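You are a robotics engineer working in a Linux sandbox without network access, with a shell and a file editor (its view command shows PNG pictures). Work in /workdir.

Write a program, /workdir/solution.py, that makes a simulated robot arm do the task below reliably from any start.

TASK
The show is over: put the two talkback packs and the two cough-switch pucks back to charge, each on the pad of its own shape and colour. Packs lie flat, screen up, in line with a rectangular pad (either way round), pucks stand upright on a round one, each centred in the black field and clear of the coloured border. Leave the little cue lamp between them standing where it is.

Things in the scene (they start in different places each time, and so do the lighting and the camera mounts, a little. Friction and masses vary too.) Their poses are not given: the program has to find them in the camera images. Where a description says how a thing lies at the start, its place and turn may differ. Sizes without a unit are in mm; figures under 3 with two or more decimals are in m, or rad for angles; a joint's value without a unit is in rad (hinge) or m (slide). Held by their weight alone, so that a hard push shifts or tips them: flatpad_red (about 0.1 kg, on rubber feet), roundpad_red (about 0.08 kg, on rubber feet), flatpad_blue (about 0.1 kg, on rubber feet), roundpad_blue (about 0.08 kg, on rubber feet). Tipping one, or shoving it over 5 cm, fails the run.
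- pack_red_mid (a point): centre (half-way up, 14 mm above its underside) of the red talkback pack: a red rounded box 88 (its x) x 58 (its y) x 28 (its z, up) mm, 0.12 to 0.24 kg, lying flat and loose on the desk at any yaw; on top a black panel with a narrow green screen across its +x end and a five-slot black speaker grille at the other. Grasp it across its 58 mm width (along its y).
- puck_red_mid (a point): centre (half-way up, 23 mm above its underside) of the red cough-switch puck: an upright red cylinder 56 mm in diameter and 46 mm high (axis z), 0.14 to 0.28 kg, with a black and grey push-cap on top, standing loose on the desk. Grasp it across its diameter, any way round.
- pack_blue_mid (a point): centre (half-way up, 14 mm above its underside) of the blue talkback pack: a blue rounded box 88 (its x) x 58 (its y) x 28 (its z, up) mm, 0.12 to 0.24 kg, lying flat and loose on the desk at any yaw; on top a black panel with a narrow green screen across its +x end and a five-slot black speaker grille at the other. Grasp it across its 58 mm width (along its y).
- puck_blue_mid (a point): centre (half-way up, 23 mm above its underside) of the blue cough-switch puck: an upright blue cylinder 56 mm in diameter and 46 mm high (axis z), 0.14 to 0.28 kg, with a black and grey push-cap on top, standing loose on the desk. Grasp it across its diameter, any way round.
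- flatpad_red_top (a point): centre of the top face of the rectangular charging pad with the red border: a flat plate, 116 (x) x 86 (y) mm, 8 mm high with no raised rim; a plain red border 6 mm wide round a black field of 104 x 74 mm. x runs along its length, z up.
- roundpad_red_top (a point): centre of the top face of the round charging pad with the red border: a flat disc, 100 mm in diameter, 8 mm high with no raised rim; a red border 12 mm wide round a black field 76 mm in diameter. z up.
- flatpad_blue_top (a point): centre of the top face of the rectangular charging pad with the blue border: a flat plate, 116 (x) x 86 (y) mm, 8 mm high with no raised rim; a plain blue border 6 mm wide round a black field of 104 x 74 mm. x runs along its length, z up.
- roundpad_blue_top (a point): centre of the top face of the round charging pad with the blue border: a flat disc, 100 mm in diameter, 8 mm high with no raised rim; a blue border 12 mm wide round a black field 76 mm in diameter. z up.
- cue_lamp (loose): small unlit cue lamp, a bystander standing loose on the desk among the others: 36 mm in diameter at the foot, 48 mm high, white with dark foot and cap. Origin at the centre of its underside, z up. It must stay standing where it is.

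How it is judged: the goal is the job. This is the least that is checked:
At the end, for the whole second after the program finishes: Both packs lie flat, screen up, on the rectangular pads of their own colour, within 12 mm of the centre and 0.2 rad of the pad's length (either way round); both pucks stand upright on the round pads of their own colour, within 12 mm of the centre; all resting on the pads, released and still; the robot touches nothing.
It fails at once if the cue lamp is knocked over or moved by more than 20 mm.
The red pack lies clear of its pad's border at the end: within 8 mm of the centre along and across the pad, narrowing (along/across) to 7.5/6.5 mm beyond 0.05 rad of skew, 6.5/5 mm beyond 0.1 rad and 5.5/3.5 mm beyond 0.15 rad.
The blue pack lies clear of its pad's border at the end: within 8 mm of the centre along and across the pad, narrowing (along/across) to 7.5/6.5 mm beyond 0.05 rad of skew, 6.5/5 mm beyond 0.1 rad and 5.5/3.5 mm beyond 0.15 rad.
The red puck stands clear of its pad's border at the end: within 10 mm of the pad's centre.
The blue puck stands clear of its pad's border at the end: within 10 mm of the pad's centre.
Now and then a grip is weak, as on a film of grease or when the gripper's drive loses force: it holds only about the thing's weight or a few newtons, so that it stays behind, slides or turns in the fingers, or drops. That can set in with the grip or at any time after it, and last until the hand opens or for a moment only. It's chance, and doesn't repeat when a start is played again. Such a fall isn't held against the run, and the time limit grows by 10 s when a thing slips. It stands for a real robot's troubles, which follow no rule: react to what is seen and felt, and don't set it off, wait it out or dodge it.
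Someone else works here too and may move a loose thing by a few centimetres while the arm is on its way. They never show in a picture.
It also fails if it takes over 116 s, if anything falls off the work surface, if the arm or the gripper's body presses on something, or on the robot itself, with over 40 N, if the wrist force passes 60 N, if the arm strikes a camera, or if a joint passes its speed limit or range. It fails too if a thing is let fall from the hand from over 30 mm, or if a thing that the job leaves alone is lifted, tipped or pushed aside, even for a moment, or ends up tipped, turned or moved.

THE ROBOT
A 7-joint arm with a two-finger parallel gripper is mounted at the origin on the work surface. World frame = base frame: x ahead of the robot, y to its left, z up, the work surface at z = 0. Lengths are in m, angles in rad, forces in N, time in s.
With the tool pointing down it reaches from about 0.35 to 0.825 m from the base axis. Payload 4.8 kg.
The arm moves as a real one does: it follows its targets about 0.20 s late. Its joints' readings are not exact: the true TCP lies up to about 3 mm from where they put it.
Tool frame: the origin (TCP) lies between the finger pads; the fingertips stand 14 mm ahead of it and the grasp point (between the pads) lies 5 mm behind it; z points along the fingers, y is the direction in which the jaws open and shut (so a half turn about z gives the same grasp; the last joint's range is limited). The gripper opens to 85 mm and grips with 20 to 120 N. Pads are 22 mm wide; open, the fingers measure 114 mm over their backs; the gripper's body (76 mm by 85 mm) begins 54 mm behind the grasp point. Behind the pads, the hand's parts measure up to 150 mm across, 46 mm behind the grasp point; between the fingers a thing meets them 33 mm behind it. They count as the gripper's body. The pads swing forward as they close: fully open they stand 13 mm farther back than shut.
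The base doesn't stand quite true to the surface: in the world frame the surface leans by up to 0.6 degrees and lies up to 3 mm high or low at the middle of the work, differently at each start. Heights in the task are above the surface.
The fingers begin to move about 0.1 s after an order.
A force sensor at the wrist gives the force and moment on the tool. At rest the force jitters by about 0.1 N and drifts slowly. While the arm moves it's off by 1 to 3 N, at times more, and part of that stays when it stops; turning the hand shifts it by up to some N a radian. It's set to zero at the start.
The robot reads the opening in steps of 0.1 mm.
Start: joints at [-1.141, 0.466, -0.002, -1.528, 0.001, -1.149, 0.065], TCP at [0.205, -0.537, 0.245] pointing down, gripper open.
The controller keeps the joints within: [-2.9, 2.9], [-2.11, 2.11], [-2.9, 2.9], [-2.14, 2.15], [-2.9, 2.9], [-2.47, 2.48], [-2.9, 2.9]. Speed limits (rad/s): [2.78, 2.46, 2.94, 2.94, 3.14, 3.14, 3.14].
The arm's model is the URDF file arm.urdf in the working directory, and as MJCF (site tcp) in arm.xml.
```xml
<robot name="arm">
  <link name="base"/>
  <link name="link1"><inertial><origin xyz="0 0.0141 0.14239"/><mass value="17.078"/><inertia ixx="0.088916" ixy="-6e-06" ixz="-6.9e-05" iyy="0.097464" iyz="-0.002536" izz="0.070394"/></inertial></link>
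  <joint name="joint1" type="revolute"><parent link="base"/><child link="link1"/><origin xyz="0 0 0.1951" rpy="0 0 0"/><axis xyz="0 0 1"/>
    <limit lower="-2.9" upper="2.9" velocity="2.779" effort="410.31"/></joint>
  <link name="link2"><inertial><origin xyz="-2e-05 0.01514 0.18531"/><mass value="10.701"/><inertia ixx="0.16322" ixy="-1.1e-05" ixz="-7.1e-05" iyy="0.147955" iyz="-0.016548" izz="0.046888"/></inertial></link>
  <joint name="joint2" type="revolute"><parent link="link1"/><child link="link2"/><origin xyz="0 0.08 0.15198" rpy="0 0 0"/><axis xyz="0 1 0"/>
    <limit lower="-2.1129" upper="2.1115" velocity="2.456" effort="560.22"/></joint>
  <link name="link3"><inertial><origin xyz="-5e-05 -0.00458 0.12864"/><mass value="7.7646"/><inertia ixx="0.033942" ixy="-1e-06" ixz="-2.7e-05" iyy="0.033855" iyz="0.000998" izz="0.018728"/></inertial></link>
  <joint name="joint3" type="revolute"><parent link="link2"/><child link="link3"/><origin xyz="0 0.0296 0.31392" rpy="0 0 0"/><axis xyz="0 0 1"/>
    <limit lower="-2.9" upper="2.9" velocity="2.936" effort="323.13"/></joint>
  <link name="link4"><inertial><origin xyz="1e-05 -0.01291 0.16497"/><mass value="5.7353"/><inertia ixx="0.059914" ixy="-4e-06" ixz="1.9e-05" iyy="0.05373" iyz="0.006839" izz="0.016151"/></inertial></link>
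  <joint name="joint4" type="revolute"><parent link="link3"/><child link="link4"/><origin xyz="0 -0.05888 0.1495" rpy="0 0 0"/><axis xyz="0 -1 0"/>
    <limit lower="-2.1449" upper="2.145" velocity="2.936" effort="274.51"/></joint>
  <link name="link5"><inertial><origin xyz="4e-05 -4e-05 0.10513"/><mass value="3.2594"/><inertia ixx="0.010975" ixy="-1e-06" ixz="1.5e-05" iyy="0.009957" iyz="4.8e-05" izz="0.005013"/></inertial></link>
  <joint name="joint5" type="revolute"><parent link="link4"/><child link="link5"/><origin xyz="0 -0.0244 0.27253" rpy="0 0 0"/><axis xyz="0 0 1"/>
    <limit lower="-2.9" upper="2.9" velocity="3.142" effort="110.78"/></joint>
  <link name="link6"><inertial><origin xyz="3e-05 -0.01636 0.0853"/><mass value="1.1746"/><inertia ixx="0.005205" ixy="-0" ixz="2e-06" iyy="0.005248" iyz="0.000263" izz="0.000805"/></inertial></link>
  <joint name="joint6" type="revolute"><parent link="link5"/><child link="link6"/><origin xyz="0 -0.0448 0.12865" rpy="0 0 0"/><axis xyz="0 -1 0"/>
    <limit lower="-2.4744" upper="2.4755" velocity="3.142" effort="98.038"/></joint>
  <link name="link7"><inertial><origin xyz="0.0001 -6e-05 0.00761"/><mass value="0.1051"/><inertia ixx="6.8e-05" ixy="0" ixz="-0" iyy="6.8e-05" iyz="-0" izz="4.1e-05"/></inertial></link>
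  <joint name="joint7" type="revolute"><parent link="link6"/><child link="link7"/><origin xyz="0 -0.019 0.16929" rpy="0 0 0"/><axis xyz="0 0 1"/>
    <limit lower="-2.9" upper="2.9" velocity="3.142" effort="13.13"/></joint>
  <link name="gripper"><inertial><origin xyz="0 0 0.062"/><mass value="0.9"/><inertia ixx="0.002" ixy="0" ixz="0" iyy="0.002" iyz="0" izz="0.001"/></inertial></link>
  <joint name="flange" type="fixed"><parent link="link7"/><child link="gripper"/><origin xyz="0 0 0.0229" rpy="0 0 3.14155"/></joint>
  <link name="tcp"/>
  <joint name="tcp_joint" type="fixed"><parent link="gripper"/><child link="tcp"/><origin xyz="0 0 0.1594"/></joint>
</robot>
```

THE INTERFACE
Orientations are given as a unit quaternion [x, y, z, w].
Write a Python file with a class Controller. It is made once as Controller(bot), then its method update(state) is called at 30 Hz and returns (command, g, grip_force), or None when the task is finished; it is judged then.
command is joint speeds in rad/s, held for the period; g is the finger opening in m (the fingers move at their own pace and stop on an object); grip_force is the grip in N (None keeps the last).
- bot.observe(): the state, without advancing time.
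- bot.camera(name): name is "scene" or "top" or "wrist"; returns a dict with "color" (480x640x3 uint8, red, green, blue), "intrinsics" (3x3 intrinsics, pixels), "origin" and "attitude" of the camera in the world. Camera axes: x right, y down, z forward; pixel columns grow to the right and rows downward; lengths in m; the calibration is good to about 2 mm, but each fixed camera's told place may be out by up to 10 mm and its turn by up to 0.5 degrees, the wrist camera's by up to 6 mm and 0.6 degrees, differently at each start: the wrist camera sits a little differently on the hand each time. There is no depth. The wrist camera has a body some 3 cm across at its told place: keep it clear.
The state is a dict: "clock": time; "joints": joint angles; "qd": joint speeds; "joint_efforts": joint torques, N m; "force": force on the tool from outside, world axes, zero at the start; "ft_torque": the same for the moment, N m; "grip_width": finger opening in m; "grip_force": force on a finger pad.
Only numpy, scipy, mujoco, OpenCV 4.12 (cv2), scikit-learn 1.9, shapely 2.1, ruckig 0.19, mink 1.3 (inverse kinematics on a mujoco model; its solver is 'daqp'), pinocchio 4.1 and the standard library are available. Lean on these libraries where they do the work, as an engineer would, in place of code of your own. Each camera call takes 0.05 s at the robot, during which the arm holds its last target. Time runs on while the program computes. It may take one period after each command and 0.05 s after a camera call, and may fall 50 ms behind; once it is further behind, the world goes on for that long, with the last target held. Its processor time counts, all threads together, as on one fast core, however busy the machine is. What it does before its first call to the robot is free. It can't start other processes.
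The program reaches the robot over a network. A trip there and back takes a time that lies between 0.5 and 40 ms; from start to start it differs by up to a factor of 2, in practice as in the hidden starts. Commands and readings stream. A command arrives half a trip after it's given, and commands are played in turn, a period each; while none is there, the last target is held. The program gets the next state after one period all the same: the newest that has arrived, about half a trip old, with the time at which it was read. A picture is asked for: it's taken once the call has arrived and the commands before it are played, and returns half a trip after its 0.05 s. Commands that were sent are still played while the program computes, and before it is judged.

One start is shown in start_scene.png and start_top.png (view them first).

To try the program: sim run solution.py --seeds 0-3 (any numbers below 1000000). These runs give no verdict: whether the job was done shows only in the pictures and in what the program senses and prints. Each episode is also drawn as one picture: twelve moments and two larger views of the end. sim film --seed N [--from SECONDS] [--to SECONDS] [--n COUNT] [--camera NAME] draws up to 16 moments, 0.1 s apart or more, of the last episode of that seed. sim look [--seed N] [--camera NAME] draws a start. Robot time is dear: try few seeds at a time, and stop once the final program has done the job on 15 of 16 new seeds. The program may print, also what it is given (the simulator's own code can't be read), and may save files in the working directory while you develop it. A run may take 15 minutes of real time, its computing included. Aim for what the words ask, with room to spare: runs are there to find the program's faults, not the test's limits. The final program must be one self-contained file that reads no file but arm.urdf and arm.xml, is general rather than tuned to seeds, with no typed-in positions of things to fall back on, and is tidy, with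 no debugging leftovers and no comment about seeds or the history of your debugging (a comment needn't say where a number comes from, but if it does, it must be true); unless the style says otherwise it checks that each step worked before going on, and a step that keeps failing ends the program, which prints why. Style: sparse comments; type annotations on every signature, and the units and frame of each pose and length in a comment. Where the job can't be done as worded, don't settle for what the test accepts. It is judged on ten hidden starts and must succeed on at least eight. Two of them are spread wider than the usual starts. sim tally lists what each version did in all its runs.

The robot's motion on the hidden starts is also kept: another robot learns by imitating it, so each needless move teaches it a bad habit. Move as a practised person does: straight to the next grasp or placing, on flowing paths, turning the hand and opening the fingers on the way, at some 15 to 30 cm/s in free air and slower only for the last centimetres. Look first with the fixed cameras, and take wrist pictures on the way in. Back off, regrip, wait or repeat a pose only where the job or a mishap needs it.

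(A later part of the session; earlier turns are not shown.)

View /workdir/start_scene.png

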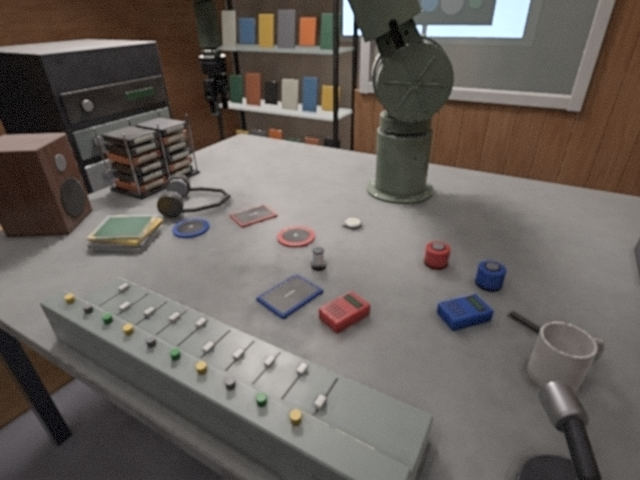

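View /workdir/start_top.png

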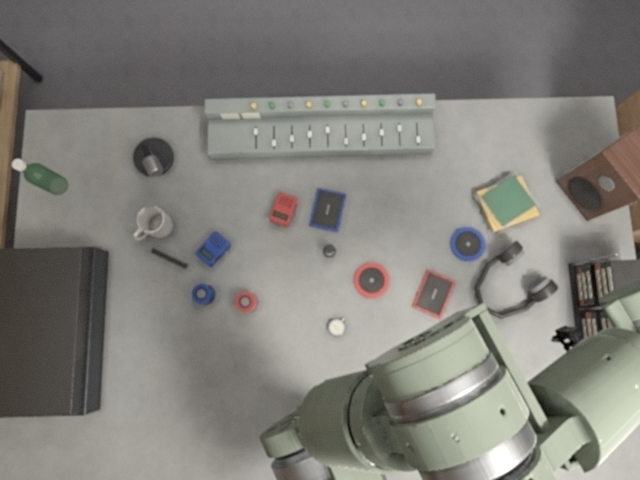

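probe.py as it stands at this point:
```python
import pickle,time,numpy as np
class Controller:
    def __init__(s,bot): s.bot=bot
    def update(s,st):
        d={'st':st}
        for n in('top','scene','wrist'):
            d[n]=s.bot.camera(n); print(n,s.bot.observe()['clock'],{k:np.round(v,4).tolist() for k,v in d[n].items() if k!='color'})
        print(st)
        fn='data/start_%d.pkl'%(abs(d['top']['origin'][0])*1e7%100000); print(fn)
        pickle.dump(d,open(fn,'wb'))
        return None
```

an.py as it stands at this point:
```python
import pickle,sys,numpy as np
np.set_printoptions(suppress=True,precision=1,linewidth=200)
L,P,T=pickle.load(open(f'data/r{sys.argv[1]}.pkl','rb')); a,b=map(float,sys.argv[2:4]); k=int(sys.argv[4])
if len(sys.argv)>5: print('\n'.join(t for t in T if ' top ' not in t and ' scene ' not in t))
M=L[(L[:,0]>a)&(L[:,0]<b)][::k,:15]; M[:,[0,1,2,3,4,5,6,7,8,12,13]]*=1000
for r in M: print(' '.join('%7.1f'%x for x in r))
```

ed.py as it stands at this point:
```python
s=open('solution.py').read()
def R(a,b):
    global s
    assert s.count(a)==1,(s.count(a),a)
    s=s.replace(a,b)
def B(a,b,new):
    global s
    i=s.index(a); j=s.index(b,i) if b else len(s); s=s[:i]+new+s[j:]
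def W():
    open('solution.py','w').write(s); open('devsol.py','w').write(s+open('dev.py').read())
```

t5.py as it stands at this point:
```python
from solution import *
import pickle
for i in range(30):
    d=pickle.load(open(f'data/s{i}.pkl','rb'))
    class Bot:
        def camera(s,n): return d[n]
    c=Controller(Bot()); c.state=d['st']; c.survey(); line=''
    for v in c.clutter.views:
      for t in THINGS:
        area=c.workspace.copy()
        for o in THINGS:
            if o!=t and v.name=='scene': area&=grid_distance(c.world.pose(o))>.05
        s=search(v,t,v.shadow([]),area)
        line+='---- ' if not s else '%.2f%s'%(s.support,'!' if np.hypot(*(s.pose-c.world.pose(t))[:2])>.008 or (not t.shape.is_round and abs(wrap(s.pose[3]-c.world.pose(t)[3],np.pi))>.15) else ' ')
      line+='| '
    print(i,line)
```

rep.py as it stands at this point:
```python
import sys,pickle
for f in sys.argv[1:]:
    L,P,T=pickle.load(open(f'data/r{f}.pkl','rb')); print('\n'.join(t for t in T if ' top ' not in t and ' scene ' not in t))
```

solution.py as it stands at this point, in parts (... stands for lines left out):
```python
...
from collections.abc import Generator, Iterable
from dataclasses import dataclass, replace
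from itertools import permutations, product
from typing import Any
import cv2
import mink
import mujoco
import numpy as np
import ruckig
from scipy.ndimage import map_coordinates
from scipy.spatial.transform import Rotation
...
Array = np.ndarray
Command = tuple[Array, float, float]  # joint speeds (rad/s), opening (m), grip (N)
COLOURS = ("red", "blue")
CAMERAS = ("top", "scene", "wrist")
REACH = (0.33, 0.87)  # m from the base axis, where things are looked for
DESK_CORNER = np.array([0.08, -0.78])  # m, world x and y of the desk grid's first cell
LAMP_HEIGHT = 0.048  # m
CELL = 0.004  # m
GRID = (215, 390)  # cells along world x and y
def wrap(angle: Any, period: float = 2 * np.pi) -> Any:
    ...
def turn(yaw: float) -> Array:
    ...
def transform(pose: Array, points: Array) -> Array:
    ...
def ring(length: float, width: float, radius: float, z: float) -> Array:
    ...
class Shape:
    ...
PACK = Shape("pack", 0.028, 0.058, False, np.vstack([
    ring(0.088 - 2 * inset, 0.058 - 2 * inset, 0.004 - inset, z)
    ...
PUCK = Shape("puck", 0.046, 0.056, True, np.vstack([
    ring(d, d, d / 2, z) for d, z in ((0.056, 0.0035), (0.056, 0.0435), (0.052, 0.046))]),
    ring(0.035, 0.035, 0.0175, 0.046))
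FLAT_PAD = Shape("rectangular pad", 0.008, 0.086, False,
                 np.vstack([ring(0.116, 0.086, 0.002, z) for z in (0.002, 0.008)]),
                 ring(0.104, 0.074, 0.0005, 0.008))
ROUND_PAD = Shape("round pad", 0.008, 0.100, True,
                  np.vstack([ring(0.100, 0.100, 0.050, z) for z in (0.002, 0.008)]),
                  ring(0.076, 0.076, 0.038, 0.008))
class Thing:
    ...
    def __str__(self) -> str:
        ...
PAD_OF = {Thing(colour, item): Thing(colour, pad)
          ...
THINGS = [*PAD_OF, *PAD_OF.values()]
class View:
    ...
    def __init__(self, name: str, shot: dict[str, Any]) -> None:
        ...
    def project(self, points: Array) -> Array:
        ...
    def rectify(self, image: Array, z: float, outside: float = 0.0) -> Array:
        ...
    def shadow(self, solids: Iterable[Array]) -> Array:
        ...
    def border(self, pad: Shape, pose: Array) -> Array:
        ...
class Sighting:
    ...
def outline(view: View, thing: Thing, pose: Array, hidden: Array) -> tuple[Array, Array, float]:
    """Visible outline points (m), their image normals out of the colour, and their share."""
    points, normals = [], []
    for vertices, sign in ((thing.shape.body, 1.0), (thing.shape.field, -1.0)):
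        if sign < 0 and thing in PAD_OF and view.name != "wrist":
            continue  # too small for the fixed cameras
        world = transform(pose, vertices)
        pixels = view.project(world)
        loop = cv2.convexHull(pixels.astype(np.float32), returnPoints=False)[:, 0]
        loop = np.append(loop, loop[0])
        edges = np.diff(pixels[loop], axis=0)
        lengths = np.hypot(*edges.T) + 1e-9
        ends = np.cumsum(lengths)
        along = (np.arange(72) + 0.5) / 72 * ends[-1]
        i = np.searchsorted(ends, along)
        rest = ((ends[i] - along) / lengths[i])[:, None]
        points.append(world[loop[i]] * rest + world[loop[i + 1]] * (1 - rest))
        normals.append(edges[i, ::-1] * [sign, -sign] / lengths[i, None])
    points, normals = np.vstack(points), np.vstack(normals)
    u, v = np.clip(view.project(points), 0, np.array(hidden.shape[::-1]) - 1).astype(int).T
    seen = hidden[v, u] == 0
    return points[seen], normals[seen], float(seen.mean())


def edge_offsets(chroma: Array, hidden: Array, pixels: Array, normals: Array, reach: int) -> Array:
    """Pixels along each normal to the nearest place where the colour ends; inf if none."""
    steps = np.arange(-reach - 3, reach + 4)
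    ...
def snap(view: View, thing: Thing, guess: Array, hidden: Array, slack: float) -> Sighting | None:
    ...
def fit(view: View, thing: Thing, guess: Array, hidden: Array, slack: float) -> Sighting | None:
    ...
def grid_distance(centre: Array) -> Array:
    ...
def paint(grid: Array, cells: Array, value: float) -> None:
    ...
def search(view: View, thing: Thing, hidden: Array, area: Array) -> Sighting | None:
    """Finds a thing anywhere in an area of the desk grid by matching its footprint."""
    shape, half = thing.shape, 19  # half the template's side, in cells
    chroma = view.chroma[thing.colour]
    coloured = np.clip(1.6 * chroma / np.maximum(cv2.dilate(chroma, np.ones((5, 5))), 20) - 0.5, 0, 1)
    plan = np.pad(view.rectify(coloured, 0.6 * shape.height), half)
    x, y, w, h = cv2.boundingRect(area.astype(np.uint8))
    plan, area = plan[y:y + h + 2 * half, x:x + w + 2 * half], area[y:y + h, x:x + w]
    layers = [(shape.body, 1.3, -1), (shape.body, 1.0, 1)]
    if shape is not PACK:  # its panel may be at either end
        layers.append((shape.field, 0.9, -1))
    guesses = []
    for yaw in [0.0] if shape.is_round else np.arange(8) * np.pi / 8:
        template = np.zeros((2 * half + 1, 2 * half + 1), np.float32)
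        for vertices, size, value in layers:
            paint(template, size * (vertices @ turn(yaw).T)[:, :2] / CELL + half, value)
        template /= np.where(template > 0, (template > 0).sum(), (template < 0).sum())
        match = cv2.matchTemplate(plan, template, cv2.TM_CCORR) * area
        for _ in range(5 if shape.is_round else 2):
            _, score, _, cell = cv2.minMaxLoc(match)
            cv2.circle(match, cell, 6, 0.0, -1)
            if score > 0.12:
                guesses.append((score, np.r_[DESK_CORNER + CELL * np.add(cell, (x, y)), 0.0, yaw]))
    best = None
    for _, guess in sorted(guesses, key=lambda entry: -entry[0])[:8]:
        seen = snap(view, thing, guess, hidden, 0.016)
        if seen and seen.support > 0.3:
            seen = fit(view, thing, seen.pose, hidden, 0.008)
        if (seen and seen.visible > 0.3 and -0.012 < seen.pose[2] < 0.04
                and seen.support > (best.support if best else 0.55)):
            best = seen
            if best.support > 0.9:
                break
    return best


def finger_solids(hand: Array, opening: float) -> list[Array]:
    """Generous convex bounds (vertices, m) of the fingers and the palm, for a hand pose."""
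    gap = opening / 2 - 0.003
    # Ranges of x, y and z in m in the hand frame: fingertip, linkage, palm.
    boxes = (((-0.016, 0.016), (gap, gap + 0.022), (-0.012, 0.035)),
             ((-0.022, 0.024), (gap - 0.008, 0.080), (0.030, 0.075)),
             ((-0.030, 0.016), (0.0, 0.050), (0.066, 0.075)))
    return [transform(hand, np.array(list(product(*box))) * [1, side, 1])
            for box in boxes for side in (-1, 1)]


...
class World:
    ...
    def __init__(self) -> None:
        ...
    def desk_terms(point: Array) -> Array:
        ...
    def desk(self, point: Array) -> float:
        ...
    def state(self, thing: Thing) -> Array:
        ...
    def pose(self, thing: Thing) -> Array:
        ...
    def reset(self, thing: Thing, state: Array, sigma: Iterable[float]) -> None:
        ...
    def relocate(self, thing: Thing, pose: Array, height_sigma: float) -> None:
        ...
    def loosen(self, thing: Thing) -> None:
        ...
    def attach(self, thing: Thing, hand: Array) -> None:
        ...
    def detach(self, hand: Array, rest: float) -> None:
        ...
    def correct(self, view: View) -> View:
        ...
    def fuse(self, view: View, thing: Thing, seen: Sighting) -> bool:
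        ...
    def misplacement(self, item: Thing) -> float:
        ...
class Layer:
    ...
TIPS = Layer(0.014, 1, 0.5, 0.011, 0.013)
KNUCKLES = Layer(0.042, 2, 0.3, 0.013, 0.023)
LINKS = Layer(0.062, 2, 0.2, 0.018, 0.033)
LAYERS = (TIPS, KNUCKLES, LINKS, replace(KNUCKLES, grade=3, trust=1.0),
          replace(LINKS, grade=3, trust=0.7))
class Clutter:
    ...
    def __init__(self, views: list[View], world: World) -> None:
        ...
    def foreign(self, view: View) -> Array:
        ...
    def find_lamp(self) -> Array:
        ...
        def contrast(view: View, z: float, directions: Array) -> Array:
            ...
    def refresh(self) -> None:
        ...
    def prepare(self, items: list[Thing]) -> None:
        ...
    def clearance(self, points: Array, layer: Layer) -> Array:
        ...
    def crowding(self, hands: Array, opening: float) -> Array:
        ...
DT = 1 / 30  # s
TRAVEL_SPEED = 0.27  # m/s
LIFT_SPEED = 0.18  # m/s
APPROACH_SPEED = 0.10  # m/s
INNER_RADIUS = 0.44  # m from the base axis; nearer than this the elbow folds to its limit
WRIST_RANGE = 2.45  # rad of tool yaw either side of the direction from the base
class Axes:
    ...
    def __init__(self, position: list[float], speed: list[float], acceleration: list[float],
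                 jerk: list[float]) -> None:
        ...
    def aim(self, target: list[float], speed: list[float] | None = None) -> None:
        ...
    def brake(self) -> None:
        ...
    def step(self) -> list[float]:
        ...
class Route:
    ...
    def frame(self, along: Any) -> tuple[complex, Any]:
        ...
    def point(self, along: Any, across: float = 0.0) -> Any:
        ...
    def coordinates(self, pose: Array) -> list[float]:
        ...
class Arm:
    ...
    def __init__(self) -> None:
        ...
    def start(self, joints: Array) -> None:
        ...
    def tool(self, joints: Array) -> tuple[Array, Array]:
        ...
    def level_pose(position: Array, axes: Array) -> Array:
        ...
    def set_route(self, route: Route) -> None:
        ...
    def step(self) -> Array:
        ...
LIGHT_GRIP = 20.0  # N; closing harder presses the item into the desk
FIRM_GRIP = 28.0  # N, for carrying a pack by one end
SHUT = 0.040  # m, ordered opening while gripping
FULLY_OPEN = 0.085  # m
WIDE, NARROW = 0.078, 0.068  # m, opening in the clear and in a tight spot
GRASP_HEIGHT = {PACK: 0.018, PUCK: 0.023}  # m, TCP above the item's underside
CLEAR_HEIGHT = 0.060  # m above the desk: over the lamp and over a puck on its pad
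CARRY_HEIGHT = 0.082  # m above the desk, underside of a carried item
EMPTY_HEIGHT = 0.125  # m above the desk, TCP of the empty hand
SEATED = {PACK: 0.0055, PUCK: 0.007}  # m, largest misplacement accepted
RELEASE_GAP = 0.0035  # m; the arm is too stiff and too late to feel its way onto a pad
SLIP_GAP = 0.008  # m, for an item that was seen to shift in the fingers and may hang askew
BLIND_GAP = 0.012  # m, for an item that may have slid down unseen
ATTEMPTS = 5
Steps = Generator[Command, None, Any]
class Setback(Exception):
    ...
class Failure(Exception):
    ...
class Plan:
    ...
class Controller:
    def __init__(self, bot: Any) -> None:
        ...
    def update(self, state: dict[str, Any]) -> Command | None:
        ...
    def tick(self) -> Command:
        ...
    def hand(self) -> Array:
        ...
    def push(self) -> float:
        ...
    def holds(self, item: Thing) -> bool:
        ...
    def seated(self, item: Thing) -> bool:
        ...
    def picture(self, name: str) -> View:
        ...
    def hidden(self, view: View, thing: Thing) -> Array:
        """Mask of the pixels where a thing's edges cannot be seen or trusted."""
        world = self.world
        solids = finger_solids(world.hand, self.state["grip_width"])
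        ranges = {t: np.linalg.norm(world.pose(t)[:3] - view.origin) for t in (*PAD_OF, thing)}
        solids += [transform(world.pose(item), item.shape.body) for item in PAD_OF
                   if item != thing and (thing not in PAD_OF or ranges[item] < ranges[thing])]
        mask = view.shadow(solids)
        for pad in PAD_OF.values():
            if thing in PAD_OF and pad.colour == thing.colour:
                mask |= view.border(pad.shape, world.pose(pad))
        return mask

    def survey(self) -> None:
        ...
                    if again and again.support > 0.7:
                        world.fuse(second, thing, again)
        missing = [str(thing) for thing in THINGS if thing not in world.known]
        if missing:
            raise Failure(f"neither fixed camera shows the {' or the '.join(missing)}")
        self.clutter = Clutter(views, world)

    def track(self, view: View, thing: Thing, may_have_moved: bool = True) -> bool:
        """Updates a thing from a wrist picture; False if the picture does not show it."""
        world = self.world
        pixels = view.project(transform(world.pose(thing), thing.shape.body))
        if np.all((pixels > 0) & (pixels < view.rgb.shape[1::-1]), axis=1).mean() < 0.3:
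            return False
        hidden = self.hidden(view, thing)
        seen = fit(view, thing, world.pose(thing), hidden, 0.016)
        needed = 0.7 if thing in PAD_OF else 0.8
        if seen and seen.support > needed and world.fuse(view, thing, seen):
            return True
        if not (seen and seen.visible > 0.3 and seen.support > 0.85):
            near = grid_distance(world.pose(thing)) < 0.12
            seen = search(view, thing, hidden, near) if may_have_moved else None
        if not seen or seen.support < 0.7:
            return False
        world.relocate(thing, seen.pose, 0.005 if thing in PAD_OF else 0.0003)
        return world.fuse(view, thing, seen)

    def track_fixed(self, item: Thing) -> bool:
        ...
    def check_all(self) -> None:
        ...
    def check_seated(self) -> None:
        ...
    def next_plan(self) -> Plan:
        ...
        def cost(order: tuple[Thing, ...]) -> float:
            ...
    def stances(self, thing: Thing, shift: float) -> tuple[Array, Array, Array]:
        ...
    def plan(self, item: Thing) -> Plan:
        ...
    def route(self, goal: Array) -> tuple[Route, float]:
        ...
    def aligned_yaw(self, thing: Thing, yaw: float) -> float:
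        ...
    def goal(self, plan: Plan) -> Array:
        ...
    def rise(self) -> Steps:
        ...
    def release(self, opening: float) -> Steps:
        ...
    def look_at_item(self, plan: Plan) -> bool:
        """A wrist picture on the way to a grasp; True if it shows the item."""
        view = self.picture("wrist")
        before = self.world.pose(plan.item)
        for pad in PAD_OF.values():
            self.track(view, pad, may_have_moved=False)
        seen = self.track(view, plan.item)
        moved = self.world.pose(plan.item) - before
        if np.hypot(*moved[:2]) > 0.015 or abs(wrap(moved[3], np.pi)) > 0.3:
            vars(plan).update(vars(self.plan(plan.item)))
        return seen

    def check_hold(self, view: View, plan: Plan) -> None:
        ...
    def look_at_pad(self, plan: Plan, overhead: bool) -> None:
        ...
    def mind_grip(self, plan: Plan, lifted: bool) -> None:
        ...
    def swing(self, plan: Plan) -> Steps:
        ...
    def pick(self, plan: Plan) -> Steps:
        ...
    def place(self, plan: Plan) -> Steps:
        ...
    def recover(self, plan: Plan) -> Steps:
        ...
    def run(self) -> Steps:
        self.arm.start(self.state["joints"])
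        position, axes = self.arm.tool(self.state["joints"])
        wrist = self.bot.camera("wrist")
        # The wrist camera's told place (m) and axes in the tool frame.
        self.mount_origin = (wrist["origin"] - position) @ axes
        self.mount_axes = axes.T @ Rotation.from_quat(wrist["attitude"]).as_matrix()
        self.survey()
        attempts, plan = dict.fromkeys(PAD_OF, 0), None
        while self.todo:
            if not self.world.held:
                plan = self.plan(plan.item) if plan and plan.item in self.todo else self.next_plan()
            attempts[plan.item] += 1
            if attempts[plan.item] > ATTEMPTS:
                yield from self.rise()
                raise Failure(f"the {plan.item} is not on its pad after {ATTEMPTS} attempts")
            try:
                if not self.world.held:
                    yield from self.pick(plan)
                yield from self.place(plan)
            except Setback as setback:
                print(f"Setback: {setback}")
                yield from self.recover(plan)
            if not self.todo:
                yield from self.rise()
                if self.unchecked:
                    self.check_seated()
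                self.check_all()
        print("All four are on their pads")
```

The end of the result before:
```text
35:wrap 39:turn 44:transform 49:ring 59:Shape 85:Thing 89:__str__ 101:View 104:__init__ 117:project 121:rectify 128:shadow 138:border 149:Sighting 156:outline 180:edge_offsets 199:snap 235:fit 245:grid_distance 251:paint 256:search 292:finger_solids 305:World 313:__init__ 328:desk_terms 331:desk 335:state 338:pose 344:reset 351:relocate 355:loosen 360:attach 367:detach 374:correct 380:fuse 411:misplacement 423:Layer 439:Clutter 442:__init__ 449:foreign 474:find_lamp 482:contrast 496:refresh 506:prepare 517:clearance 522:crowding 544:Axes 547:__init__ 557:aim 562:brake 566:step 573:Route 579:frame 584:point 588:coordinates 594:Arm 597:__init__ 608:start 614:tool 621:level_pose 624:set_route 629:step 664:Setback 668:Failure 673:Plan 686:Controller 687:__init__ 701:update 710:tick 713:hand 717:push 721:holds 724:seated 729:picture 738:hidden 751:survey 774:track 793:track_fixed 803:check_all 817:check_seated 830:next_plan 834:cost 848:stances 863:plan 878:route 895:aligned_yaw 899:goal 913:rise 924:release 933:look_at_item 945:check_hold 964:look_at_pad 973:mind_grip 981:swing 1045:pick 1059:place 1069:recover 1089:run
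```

```bash
cd /workdir; sim run probe.py --seeds 101 >/dev/null; mv data/start_* data/s30.pkl; python - <<'E'
from solution import *
import pickle
d=pickle.load(open('data/s30.pkl','rb')); V=[View(n,d[n]) for n in CAMERAS]
cv2.imwrite('m.png',np.vstack([np.hstack([d[n]['color'][...,::-1] for n in CAMERAS]),np.hstack([cv2.cvtColor(np.clip(v.chroma['blue']*6+40,0,255).astype('u1'),8) for v in V])]))
E
sim run devsol.py --seeds 106,102 | grep 'data/\|peaks' | tee o.txt; for f in $(grep -o 'r[0-9]*.pkl' o.txt | tr -dc '0-9\n' | uniq); do python rep.py $f | head -32; python -c "
import pickle,numpy as np
np.set_printoptions(suppress=True,linewidth=200)
L=pickle.load(open('data/r$f.pkl','rb'))[0];i=L[:,11].argmax();print(L[i-3:i+3,[0,3,7,9,10,11,12,13,14]].round(4))"; done
```

View /workdir/m.png

```text
  peaks (forces smoothed over 0.04 s; joint_speed as a share of its limit): {'wrist_N': 14.61, 'joint_speed': 0.37}
    data/r77501.pkl
  peaks (forces smoothed over 0.04 s; joint_speed as a share of its limit): {'wrist_N': 40.4, 'joint_speed': 0.43}; upsets: ['pack_red was moved 26 mm at 1.4 s']
    data/r3007.pkl
plan blue pack -1.75 -0.40 0.0 0.085 0.078
  1.78 #3 wrist blue rectangular pad v0.31 s0.98 [ -0.1   8.2  -1.6 -14.4] 
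  1.78 #3 wrist blue pack v0.50 s0.74 [-0.9  0.9 -4.4 17.4] 
  2.53 #4 wrist blue pack v1.00 s0.81 [-1.8 -0.5  0.7  3.1] 
  3.76 #5 wrist blue pack* v0.35 s0.76 [-4.1  5.7 -7.6 -1.3] 
  5.47 #6 wrist red rectangular pad v0.64 s0.98 [ 2.2 -0.3  2.4 -7. ] 
5.47 unseen blue rectangular pad held # 6
  6.03 #7 wrist red rectangular pad v0.50 s1.00 [-0.6 -0.3  1.5  0.4] 
6.03 unseen blue rectangular pad held # 7
6.58 let go blue pack err [-1.   0.7  3. ] push -0.8 gap 0.012 inhand [   2.8   -0.1  -18.5 3140.5]
6.72    released z [ 1.1 -0.2 -0.8] peak 0.3
plan red pack -1.25 0.18 0.0 0.078 0.078
  7.42 #8 wrist blue rectangular pad v0.59 s0.94 [-0.4  0.3  0.1 -3.1] 
  7.42 #8 wrist blue pack v0.87 s0.94 [ -1.7   4.3  -0.3 -34.2] 
7.42    seated blue pack 5.1
  8.73 #9 wrist red rectangular pad v0.92 s0.99 [-2.7 -2.1  0.1 -0. ] 
  8.73 #9 wrist red pack v0.87 s0.86 [ -0.5   2.   -2.8 -12. ] 
  9.42 #10 wrist red rectangular pad v0.30 s0.81 [-2.5 -2.4 -1.1 10.6] 
  9.42 #10 wrist red pack v1.00 s0.90 [-0.8 -0.6 -0.5  0.6] 
  10.57 #11 wrist red pack* v0.55 s0.81 [ 1.8 -0.4  1.6 -2.1] 
  12.43 #12 wrist red pack* v0.46 s0.82 [0.5 0.5 1.1 0.6] 
12.43 unseen red rectangular pad held # 12
12.94 MOVED red rectangular pad [-1.4  0.8  0.5 -2.5] # 13
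  12.94 #13 wrist red rectangular pad v0.31 s0.78 [0.  0.  0.7 0. ] 
13.50 let go red pack err [-1.7  1.4  2.5] push -0.9 gap 0.008 inhand [  -3.4    0.4  -25.3 6284.1]
13.63    released z [ 0.4 -1.1 -1.9] peak 0.0
plan red puck 0.13 0.16 0.0 0.078 0.078
  14.30 #14 wrist red rectangular pad v0.68 s0.90 [ 0.2 -0.4 -0.   0.8] 
  14.30 #14 wrist red pack v0.97 s0.81 [-1.5  0.8 -1.4 52. ] 
14.30    seated red pack 5.3
  15.68 #15 wrist red puck v0.64 s0.92 [-4.   1.4 -3.3  0. ] 
  16.33 #16 wrist red puck v1.00 s0.96 [-0.3 -2.1 -2.   0. ] 
[[10.375   0.0221  0.0221  0.2768 -0.2079  0.1191  0.054   0.0666  0.    ]
 [10.4083  0.0221  0.022   0.2494 -0.0554  0.1397  0.051   0.0636  0.    ]
 [10.4417  0.0221  0.022   1.0855 -0.8478 -0.1283  0.048   0.0606  0.    ]
 [10.475   0.0221  0.0221 -4.0024 -0.142  19.0511  0.045   0.0576 14.3473]
 [10.5083  0.0221  0.0221 -1.7763 -3.8182 18.8926  0.042   0.0575 21.3381]
 [10.5417  0.0221  0.0221 -0.9571 -4.2575 15.4806  0.04    0.0575 20.8931]]
plan red pack -1.17 0.23 0.0 0.085 0.078
1.88 MOVED red pack [-27.4   7.5 -11.2 -29.2] # 3
  1.88 #3 wrist red pack v0.78 s0.95 [  0.    0.  -11.3   0. ] 
plan red pack -1.20 0.23 0.0 0.085 0.078
  2.51 #4 wrist red pack v1.00 s0.89 [-0.3 -1.1  0.5  5.5] 
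  3.88 #5 wrist red pack* v0.34 s1.00 [ 0.2 -0.5  0.4 -3.8] 
  5.70 #6 wrist red pack* v0.33 s1.00 [ 0.2  0.1  0.3 -2.8] 
  5.70 #6 wrist red round pad v0.36 s1.00 [ 1.1 -1.7 -4.9  0. ] 
  5.70 #6 wrist red rectangular pad v0.44 s0.98 [-0.5  1.5 -3.4 -6.3] 
  6.22 #7 wrist red pack* v0.33 s1.00 [ 0.3  0.2  0.8 -4.7] 
  6.22 #7 wrist red round pad v0.34 s1.00 [ 0.4  0.8 -1.6  0. ] 
  6.22 #7 wrist blue round pad v0.58 s1.00 [-0.   2.1 -2.9  0. ] 
  6.22 #7 wrist red rectangular pad v0.44 s1.00 [ 0.   0.  -0.3  0.1] 
6.95 let go red pack err [-0.5  0.1  4. ] push -1.0 gap 0.0035 inhand [  -1.2    0.   -17.9 3139.7]
7.12    released z [1.3 0.6 0.2] peak 2.0
plan blue puck 0.22 0.25 0.0 0.078 0.078
  7.88 #8 wrist red rectangular pad v0.62 s1.00 [-0.  -0.  -0.4 -1. ] 
  7.88 #8 wrist red pack v0.88 s0.91 [-0.5 -0.4 -0.9 -7.8] 
7.88    seated red pack 1.2
  8.64 #9 wrist red rectangular pad v0.31 s0.98 [-1.2  1.  -1.1  0.2] 
  8.64 #9 wrist red round pad v0.83 s1.00 [-0.8  1.4 -2.   0. ] 
  8.64 #9 wrist blue puck v1.00 s0.97 [-2.7 -0.9 -4.6  0. ] 
  9.27 #10 wrist blue puck v1.00 s0.99 [-1.8  1.2 -2.4  0. ] 
  10.43 #11 wrist blue puck* v0.36 s0.96 [-0.6 -0.6  0.3  0. ] 
  12.38 #12 wrist blue puck* v0.33 s0.96 [ 0.1 -0.2  0.   0. ] 
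  12.38 #12 wrist red rectangular pad v0.28 s1.00 [-0.2 -1.9  0.1  1.8] 
  12.38 #12 wrist red round pad v0.81 s1.00 [ 0.2 -1.8 -0.3  0. ] 
  12.38 #12 wrist blue round pad v0.60 s0.99 [-0.7 -0.5 -2.3  0. ] 
  12.71 #13 wrist blue puck* v0.26 s0.95 [-0.1 -0.1  0.4  0. ] 
  12.71 #13 wrist red rectangular pad v0.23 s1.00 [-0.1 -3.5 -1.8  0.4] 
  12.71 #13 wrist red round pad v0.77 s0.98 [ 0.5 -2.5 -1.3  0. ] 
  12.71 #13 wrist blue round pad v0.49 s1.00 [-0.3 -0.9 -1.6  0. ] 
[[23.7833  0.0151  0.0149 -7.4605 -2.0491 32.1773  0.04    0.0578 20.6871]
 [23.875   0.0152  0.0149 -8.2221 -2.4495 36.805   0.04    0.0578 21.1958]
 [23.9083  0.0155  0.0148 -8.742  -2.6463 38.4628  0.04    0.0578 21.3925]
 [23.9417  0.016   0.0148 -8.9338 -2.9019 39.8793  0.04    0.0578 21.5616]
 [23.975   0.017   0.0148 -8.852  -3.0054 39.2094  0.04    0.0578 21.5012]
 [24.0083  0.0184  0.0148 -7.7372 -2.5087 33.8558  0.04    0.0578 20.9351]]
```

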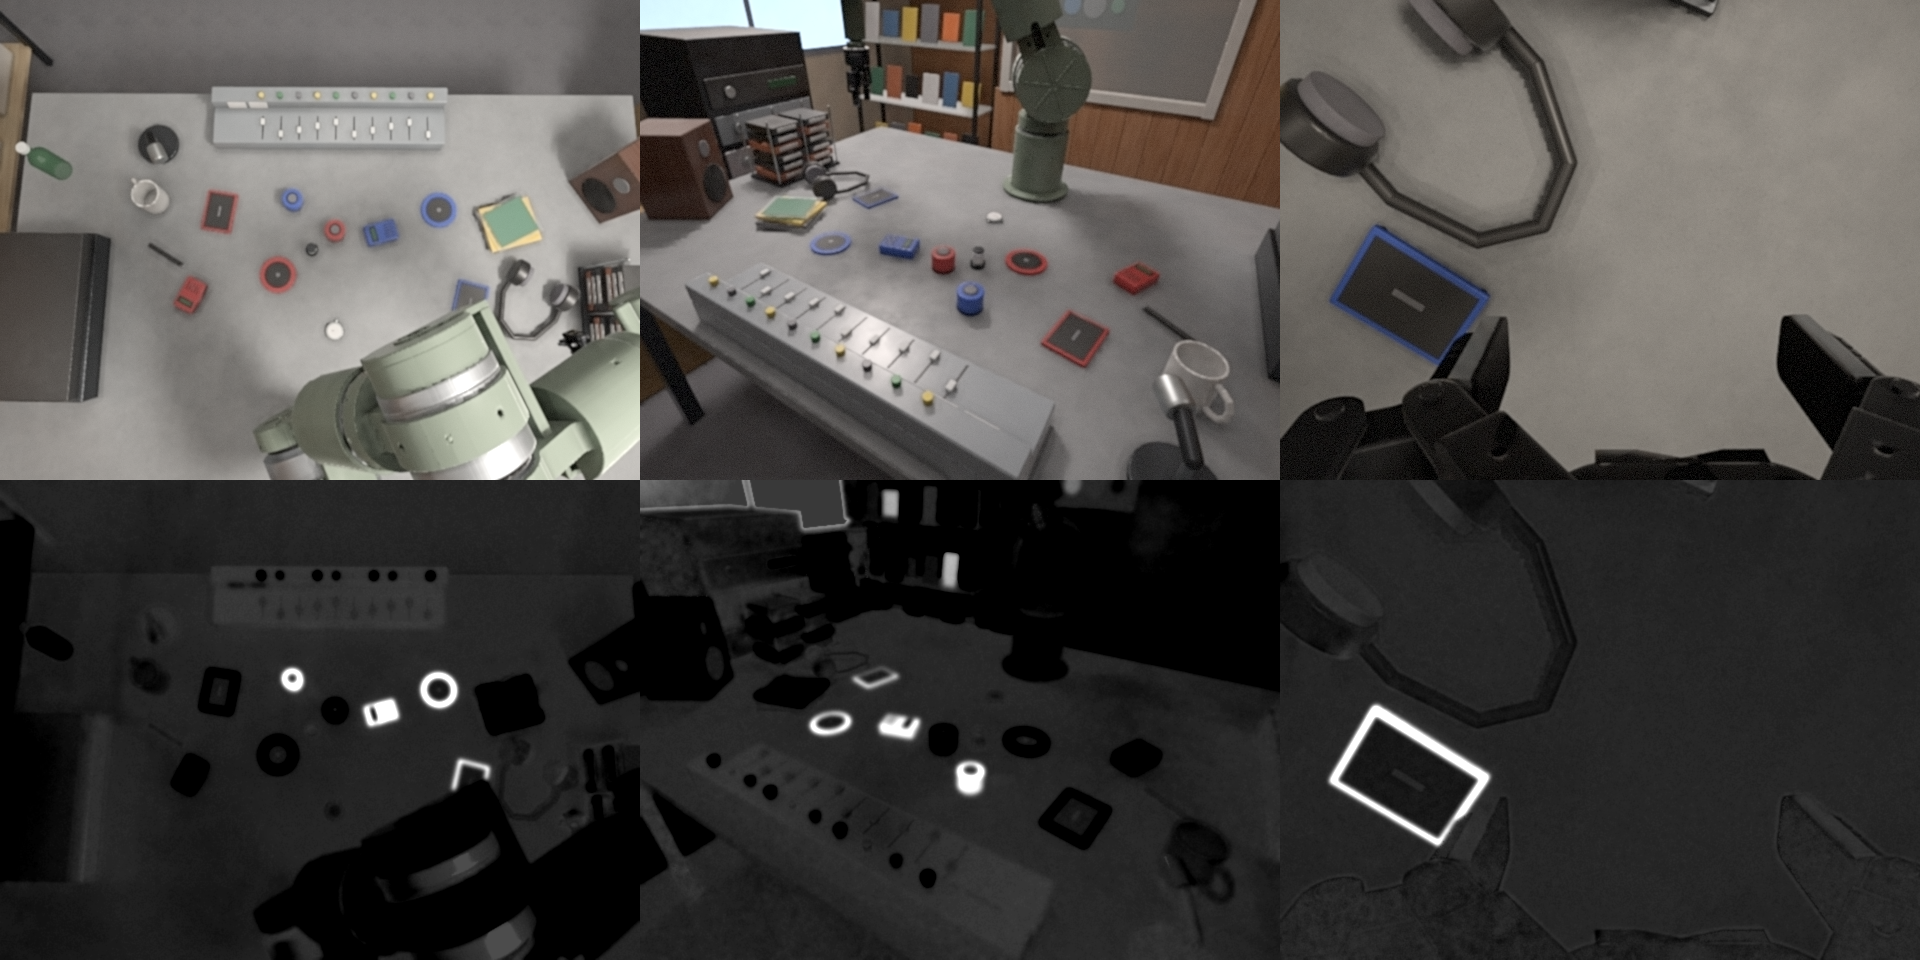

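```bash
cd /workdir; cat > t7.py <<'E'
from solution import *
import pickle,sys
np.set_printoptions(suppress=True,precision=1)
mp=np.array([0.06614754,-0.01477283,-0.12937018]); mR=np.array([[6.06e-04,-9.65358902e-01,-2.60924936e-01],[1,5.37e-04,3.37e-04],[-1.86e-04,-2.60925088e-01,9.65359034e-01]])
L,P,T=pickle.load(open('data/r77501.pkl','rb')); c=Controller(None); w=c.world; out=[]
for i in (5,6,7,11,12,13):
    n,a,c.state,w.mean,held=P[i]; w.held={str(t):t for t in THINGS}.get(held)
    v=w.correct(View(n,a)); Rt=v.told_axes@mR.T; w.hand=Arm.level_pose(v.told_origin-Rt@mp,Rt); im=a['color'].copy()
    for t in (w.held,PAD_OF[w.held]):
        h=c.hidden(v,t); s=fit(v,t,w.pose(t),h,.016)
        for q in v.project(outline(v,t,w.pose(t),h)[0]): cv2.circle(im,tuple(np.round(q).astype(int)),1,(255,255,0),-1)
        if s:
            print(i,t,s.support,s.visible,(s.pose-w.pose(t))*1e3)
            for q in v.project(outline(v,t,s.pose,h)[0]): cv2.circle(im,tuple(np.round(q).astype(int)),1,(0,255,0),-1)
    out.append(im)
print(P[5][3][12:18]*1e3,P[-1][3][12:18]*1e3)
cv2.imwrite('m.png',np.vstack([np.hstack(out[:3]),np.hstack(out[3:])])[...,::-1])
E
python t7.py; python an.py 77501 3.7 6.6 4 | cut -c1-8,25-32,88-; python an.py 77501 12 13.6 2 | cut -c1-8,25-32,88-
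```

View /workdir/m.png

```text
5 blue pack 0.74 0.3472222222222222 [-4.1  5.7 -7.6 -0.6]
6 blue pack 0.9215686274509803 0.3541666666666667 [ 4.8 -1.9  5.9 -3.2]
7 blue rectangular pad 0.7419354838709677 0.2152777777777778 [-1.   0.4  1.6 -0.2]
11 red pack 0.8227848101265823 0.5486111111111112 [ 1.8 -0.4  1.7 -2.3]
12 red pack 0.8333333333333334 0.4583333333333333 [0.5 0.5 1.2 0.4]
13 red pack 0.782051282051282 0.5416666666666666 [-2.6 -2.5 -7.5 -2.5]
13 red rectangular pad 1.0 0.1875 [-1.8  0.6 -0.7  0.1]
[-0.   0.1 -0.7  1.   2.6 -1.5] [-2.8  0.9 -2.6 -1.3  4.  -2.4]
 3725.0    15.7     11.5    40.0    57.6    21.9
 3908.3    16.7     11.0    40.0    57.6    21.8
 4041.7    23.5     10.6    40.0    57.6    21.8
 4175.0    38.9     -1.9    40.0    57.5    21.7
 4308.3    59.9     -1.8    40.0    57.5    21.7
 4441.7    80.6     -1.9    40.0    57.5    21.7
 4575.0    95.2     -2.3    40.0    57.5    21.7
 4708.3   101.3     -1.4    40.0    57.5    21.7
 4841.7   102.1     -0.5    40.0    57.5    21.7
 4975.0   102.1     -0.6    40.0    57.5    21.7
 5108.3   102.1     -1.8    40.0    57.5    21.7
 5241.7   102.1     -1.5    40.0    57.5    21.7
 5375.0   102.1     -1.6    40.0    57.5    21.7
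 5558.3   101.7     -2.0    40.0    57.5    21.7
 5691.7    97.1     -1.2    40.0    57.5    21.7
 5825.0    88.2     -1.4    40.0    57.5    21.7
 5958.3    76.1     -1.6    40.0    57.5    21.7
 6150.0    62.7     -1.4    40.0    57.5    21.7
 6283.3    50.1     -1.0    40.0    57.5    21.7
 6416.7    42.6     -1.4    40.0    57.5    21.7
 6550.0    41.2     -2.0    40.0    57.5    21.7
12025.0   103.1     -1.5    40.0    57.5    22.0
12091.7   103.1     -2.2    40.0    57.5    22.0
12158.3   103.1     -1.9    40.0    57.5    22.0
12225.0   103.1     -1.6    40.0    57.5    22.0
12291.7   103.1     -2.2    40.0    57.5    22.0
12358.3   103.1     -2.5    40.0    57.5    22.0
12425.0   102.7     -1.5    40.0    57.5    22.0
12541.7   101.2     -1.6    40.0    57.5    22.0
12608.3    98.1     -2.0    40.0    57.5    22.0
12675.0    93.9     -1.5    40.0    57.5    22.0
12741.7    88.7     -1.1    40.0    57.5    22.0
12808.3    82.5     -2.0    40.0    57.5    22.0
12875.0    75.8     -1.4    40.0    57.5    22.0
12941.7    69.1     -1.6    40.0    57.5    22.0
13066.7    62.5     -1.8    40.0    57.5    22.0
13133.3    56.0     -1.7    40.0    57.5    22.0
13200.0    50.6     -1.4    40.0    57.5    22.0
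13266.7    46.8     -1.4    40.0    57.5    22.0
13333.3    44.9     -2.1    40.0    57.5    22.0
13400.0    44.3     -2.0    40.0    57.5    22.0
13466.7    44.2     -2.2    40.0    57.5    22.0
13533.3    44.2     -2.2    78.0    57.5    22.0
```

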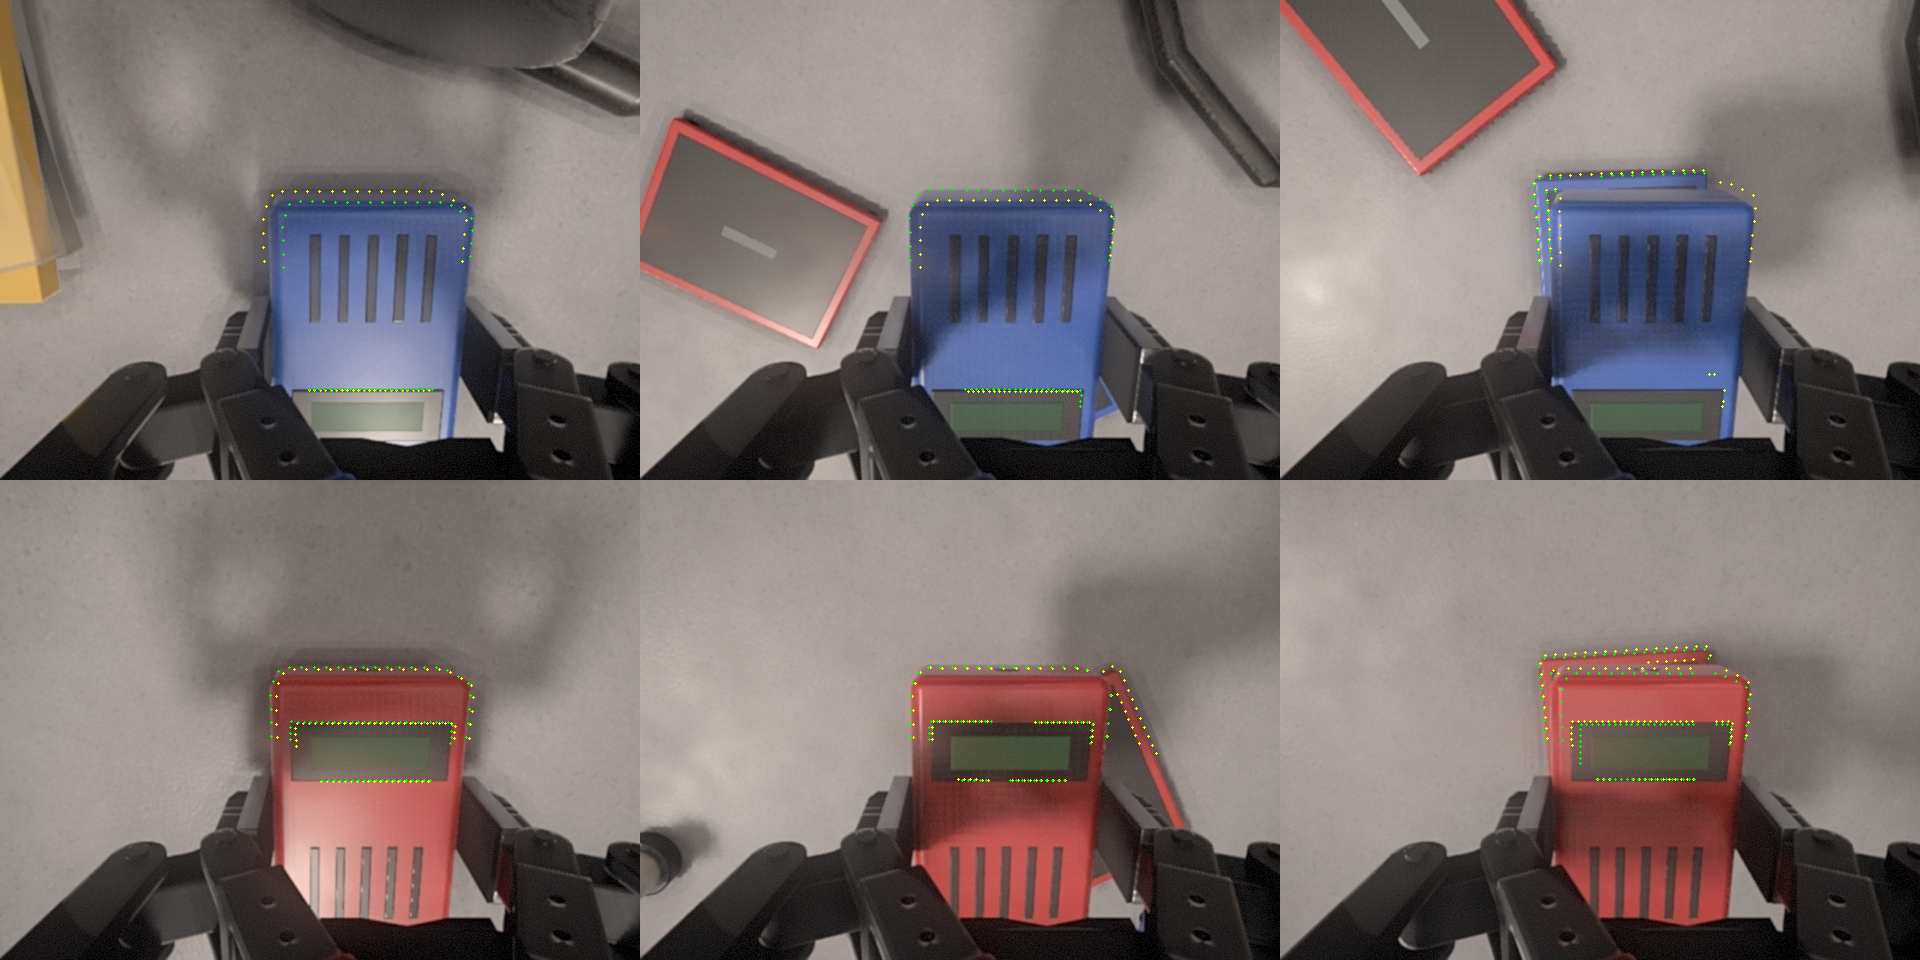

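```bash
cd /workdir; cat > t8.py <<'E'
from solution import *
import pickle,sys
np.set_printoptions(suppress=True,precision=1,linewidth=220)
mp=np.array([0.06614754,-0.01477283,-0.12937018]); mR=np.array([[6.06e-04,-9.65358902e-01,-2.60924936e-01],[1,5.37e-04,3.37e-04],[-1.86e-04,-2.60925088e-01,9.65359034e-01]])
Z={PACK:[],PUCK:[]}; D={PACK:[],PUCK:[]}
for f in '77501 3007 46518 35804 70351 14494 31284 67278 61899 40981 85462 60855'.split():
    L,P,T=pickle.load(open(f'data/r{f}.pkl','rb')); c=Controller(None); w=c.world; ref=None; line=f
    for i,(n,a,c.state,w.mean,held) in enumerate(P):
        w.held=t={str(t):t for t in THINGS}.get(held)
        if n!='wrist' or i<3: continue
        v=w.correct(View(n,a)); Rt=v.told_axes@mR.T; w.hand=Arm.level_pose(v.told_origin-Rt@mp,Rt)
        if not t:
            ref=None
            for t in PAD_OF:
                if np.hypot(*(w.pose(t)-w.hand)[:2])<.06:
                    s=fit(v,t,w.pose(t),c.hidden(v,t),.016); D[t.shape].append((s.support,s.visible,(s.pose-w.pose(t))[2]*1e3) if s else (0,0,0))
            continue
        if ref is not None: w.mean[w.slot[t]]=st0
        s=fit(v,t,w.pose(t),c.hidden(v,t),.016)
        if not s or s.support<.6: line+=' X'; continue
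        p=(s.pose[:3]-v.origin)@v.axes
        if ref is None: ref=p; line+=' |'; Z[t.shape].append((s.pose-w.pose(t))[2]*1e3); st0=P[i+1][3][w.slot[t]].copy()
        else: line+=' %.1f'%(np.linalg.norm(p-ref)*1e3)
    print(line)
for k in Z: print(k.name,np.mean(Z[k]).round(1),np.std(Z[k]).round(1),'desk',np.percentile(D[k],[5,20,50],axis=0).T.round(2).tolist())
E
python t8.py; python - <<'E'
from ed import *
R('''    seen = hidden[v, u] == 0
''','''    seen = hidden[v, u] == 0
    if thing.shape is PACK and view.name == "wrist":
        # A side seen at a grazing angle mirrors the desk, so its lower edge does not show.
        drop = ((view.project(points - [0, 0, 0.01]) - view.project(points)) * normals).sum(1)
        sine = drop * np.linalg.norm(pose[:3] - view.origin) / (0.01 * view.intrinsics[0, 0])
        seen &= (points[:, 2] > pose[2] + 0.02) | (sine > 0.25)
''')
R("def finger_solids(hand: Array, opening: float) ->","def finger_solids(hand: Array, opening: float, with_tips: bool) ->")
R("for box in boxes for side","for box in boxes[0 if with_tips else 1:] for side")
R('''finger_solids(world.hand, self.state["grip_width"])''','''finger_solids(world.hand, self.state["grip_width"], thing != world.held)''')
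B("        for pad in PAD_OF.values():\n            if thing in PAD_OF and pad.colour","    def track(",'''        if thing in PAD_OF:
            core = view.shadow([transform(world.pose(thing), thing.shape.field)])
            for pad in PAD_OF.values():
                if pad.colour == thing.colour:
                    mask |= view.border(pad.shape, world.pose(pad)) & ~core
        return mask

    def survey(self, wrist: View) -> None:
        """Finds everything while the arm is still at rest, the clearest sightings first."""
        world = self.world
        top, scene = self.picture("top"), self.picture("scene")
        for view, needed in ((top, 0.8), (scene, 0.65), (wrist, 0.75), (top, 0.55), (scene, 0.35)):
            hidden = view.shadow(finger_solids(world.hand, FULLY_OPEN, True))
            for thing in (t for t in THINGS if t not in world.known):
                area = self.workspace.copy()
                for other in world.known:
                    area &= grid_distance(world.pose(other)) > 0.05
                seen = search(world.correct(view), thing, hidden, area)
                if seen and seen.support > needed:
                    world.relocate(thing, seen.pose, 0.0003)
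                    world.fuse(view, thing, seen)
                    second = world.correct(top if view is scene else scene)
                    again = fit(second, thing, world.pose(thing), second.shadow([]), 0.025)
                    if again and again.support > 0.7:
                        world.fuse(second, thing, again)
        missing = [str(thing) for thing in THINGS if thing not in world.known]
        if missing:
            raise Failure(f"no camera shows the {' or the '.join(missing)}")
        self.clutter = Clutter([top, scene], world)

''')
R("(best.support if best else 0.55)","(best.support if best else 0.3)")
R('wrist = self.bot.camera("wrist")','wrist = View("wrist", self.bot.camera("wrist"))')
R('wrist["origin"]','wrist.told_origin'); R('Rotation.from_quat(wrist["attitude"]).as_matrix()','wrist.told_axes'); R("self.survey()","self.survey(wrist)")
R("if seen and seen.support > 0.3:\n","if seen and seen.support > 0.25:\n")
W()
E
python t8.py; sed -i 's/c.survey()/c.survey(View("wrist",d["wrist"]))/; s/range(30)/range(31)/' t5.py; OMP_NUM_THREADS=1 python t5.py | grep -e '!' -e '----' -e '0\.[345]'
```

```text
77501 | 10.1 9.5 | 0.5 8.7 | 0.2 0.2 | 0.5 0.6
3007 | 0.3 0.6 | 0.1 0.5 | 1.0 0.2 | 5.7 5.4
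46518 | | 0.3 0.5 | 0.6 | 0.4 0.8 |
35804 | | 0.4 0.2 | | 0.9 0.6 |
70351 | 0.1 0.3 | 0.5 0.3 | 0.3 0.5 | 0.1 0.3
14494 | 0.7 0.8 | | 0.7 0.3 | 0.4 2.2 | | 0.3 0.8
31284 | 0.3 0.3 | 0.1 0.6 | 0.4 0.2 | 0.2 0.4
67278 | 0.4 0.3 | 0.5 0.2 | | 1.1 0.7 | 0.1 0.2
61899 | 0.4 0.4 | 0.4 0.7 | 0.2 0.2 | 0.4 0.9
40981 | 0.1 0.3 | 0.5 0.1 | | 0.6 0.4 | 0.6 0.2
85462 | 0.4 0.3 | 0.3 0.2 | 0.4 0.2 | 0.3 0.4
60855 | 0.3 0.4 | 0.1 0.2 | 0.3 0.2 | 0.4 0.4 | 0.5 0.9
pack 1.5 2.2 desk [[0.67, 0.83, 0.9], [0.77, 0.88, 0.95], [-2.98, -1.35, -0.21]]
puck 0.9 1.1 desk [[0.0, 0.95, 0.97], [0.0, 0.65, 0.79], [-3.94, -2.62, -0.64]]
77501 | 0.1 11.7 | 0.3 0.7 | 0.3 0.3 | 0.5 0.5
3007 | 0.1 0.3 | 0.1 0.5 | 1.1 0.3 | 6.0 6.1
46518 | | 0.3 0.2 | 0.4 | 0.1 0.3 |
35804 | | 0.4 0.2 | | 0.2 0.2 |
70351 | 0.1 0.3 | 0.5 0.4 | 0.2 0.4 | 0.4 0.3
14494 | 0.2 0.5 | | 0.8 0.4 | 0.1 0.5 | | 0.2 0.4
31284 | 0.2 0.0 | 0.3 1.6 | 0.4 0.2 | 0.3 0.2
67278 | 0.4 0.3 | 0.5 0.1 | | 0.3 0.3 | 0.1 0.1
61899 | 0.4 0.4 | 0.2 0.3 | 0.1 0.3 | 0.2 0.6
40981 | 0.2 2.4 | 0.5 0.2 | | 0.5 0.4 | 0.6 0.3
85462 | 0.3 0.2 | 0.4 0.4 | 0.2 0.3 | 0.2 0.4
60855 | 0.5 0.3 | 0.2 0.3 | 0.4 0.3 | 0.4 0.4 | 0.5 0.9
pack 1.3 1.1 desk [[0.72, 0.9, 0.99], [0.72, 0.78, 0.85], [-2.57, -1.46, -0.01]]
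puck 1.0 1.1 desk [[0.0, 0.95, 0.97], [0.0, 0.76, 0.85], [-3.94, -2.59, -0.62]]
0 0.96 1.00 0.99 1.00 0.91 1.00 0.92 1.00 | 0.97 1.00 0.97 1.00 0.67!0.86 0.80 0.83 | 
6 1.00 1.00 1.00 0.93 0.91 1.00 0.92 1.00 | 0.88 1.00 0.81 1.00 0.83 0.88 0.56 1.00 | 
7 0.97 1.00 0.97 1.00 0.92 1.00 0.92 0.42!| 1.00 1.00 1.00 1.00 0.78 0.81 0.78 0.74 | 
8 1.00 1.00 0.99 1.00 0.62 1.00 0.92 1.00 | 0.96 1.00 0.93 1.00 0.63 0.90 0.53 0.74 | 
9 0.99 1.00 0.99 1.00 0.91 0.74 0.92 1.00 | 0.71!1.00 0.61 0.76 0.79 0.69 0.65 0.74 | 
11 0.99 1.00 0.96 1.00 0.89 1.00 0.92 0.56 | 0.99 1.00 0.88 1.00 0.82 0.78 0.83 0.74 | 
21 0.97 1.00 0.97 1.00 0.33!1.00 0.93 1.00 | 0.94 1.00 0.92 1.00 0.68 0.77 0.72 0.74 | 
30 0.97 1.00 0.99 1.00 0.92 1.00 0.49 1.00 | 0.88 1.00 0.88 0.97 0.73 0.75 0.53!0.78 |
```

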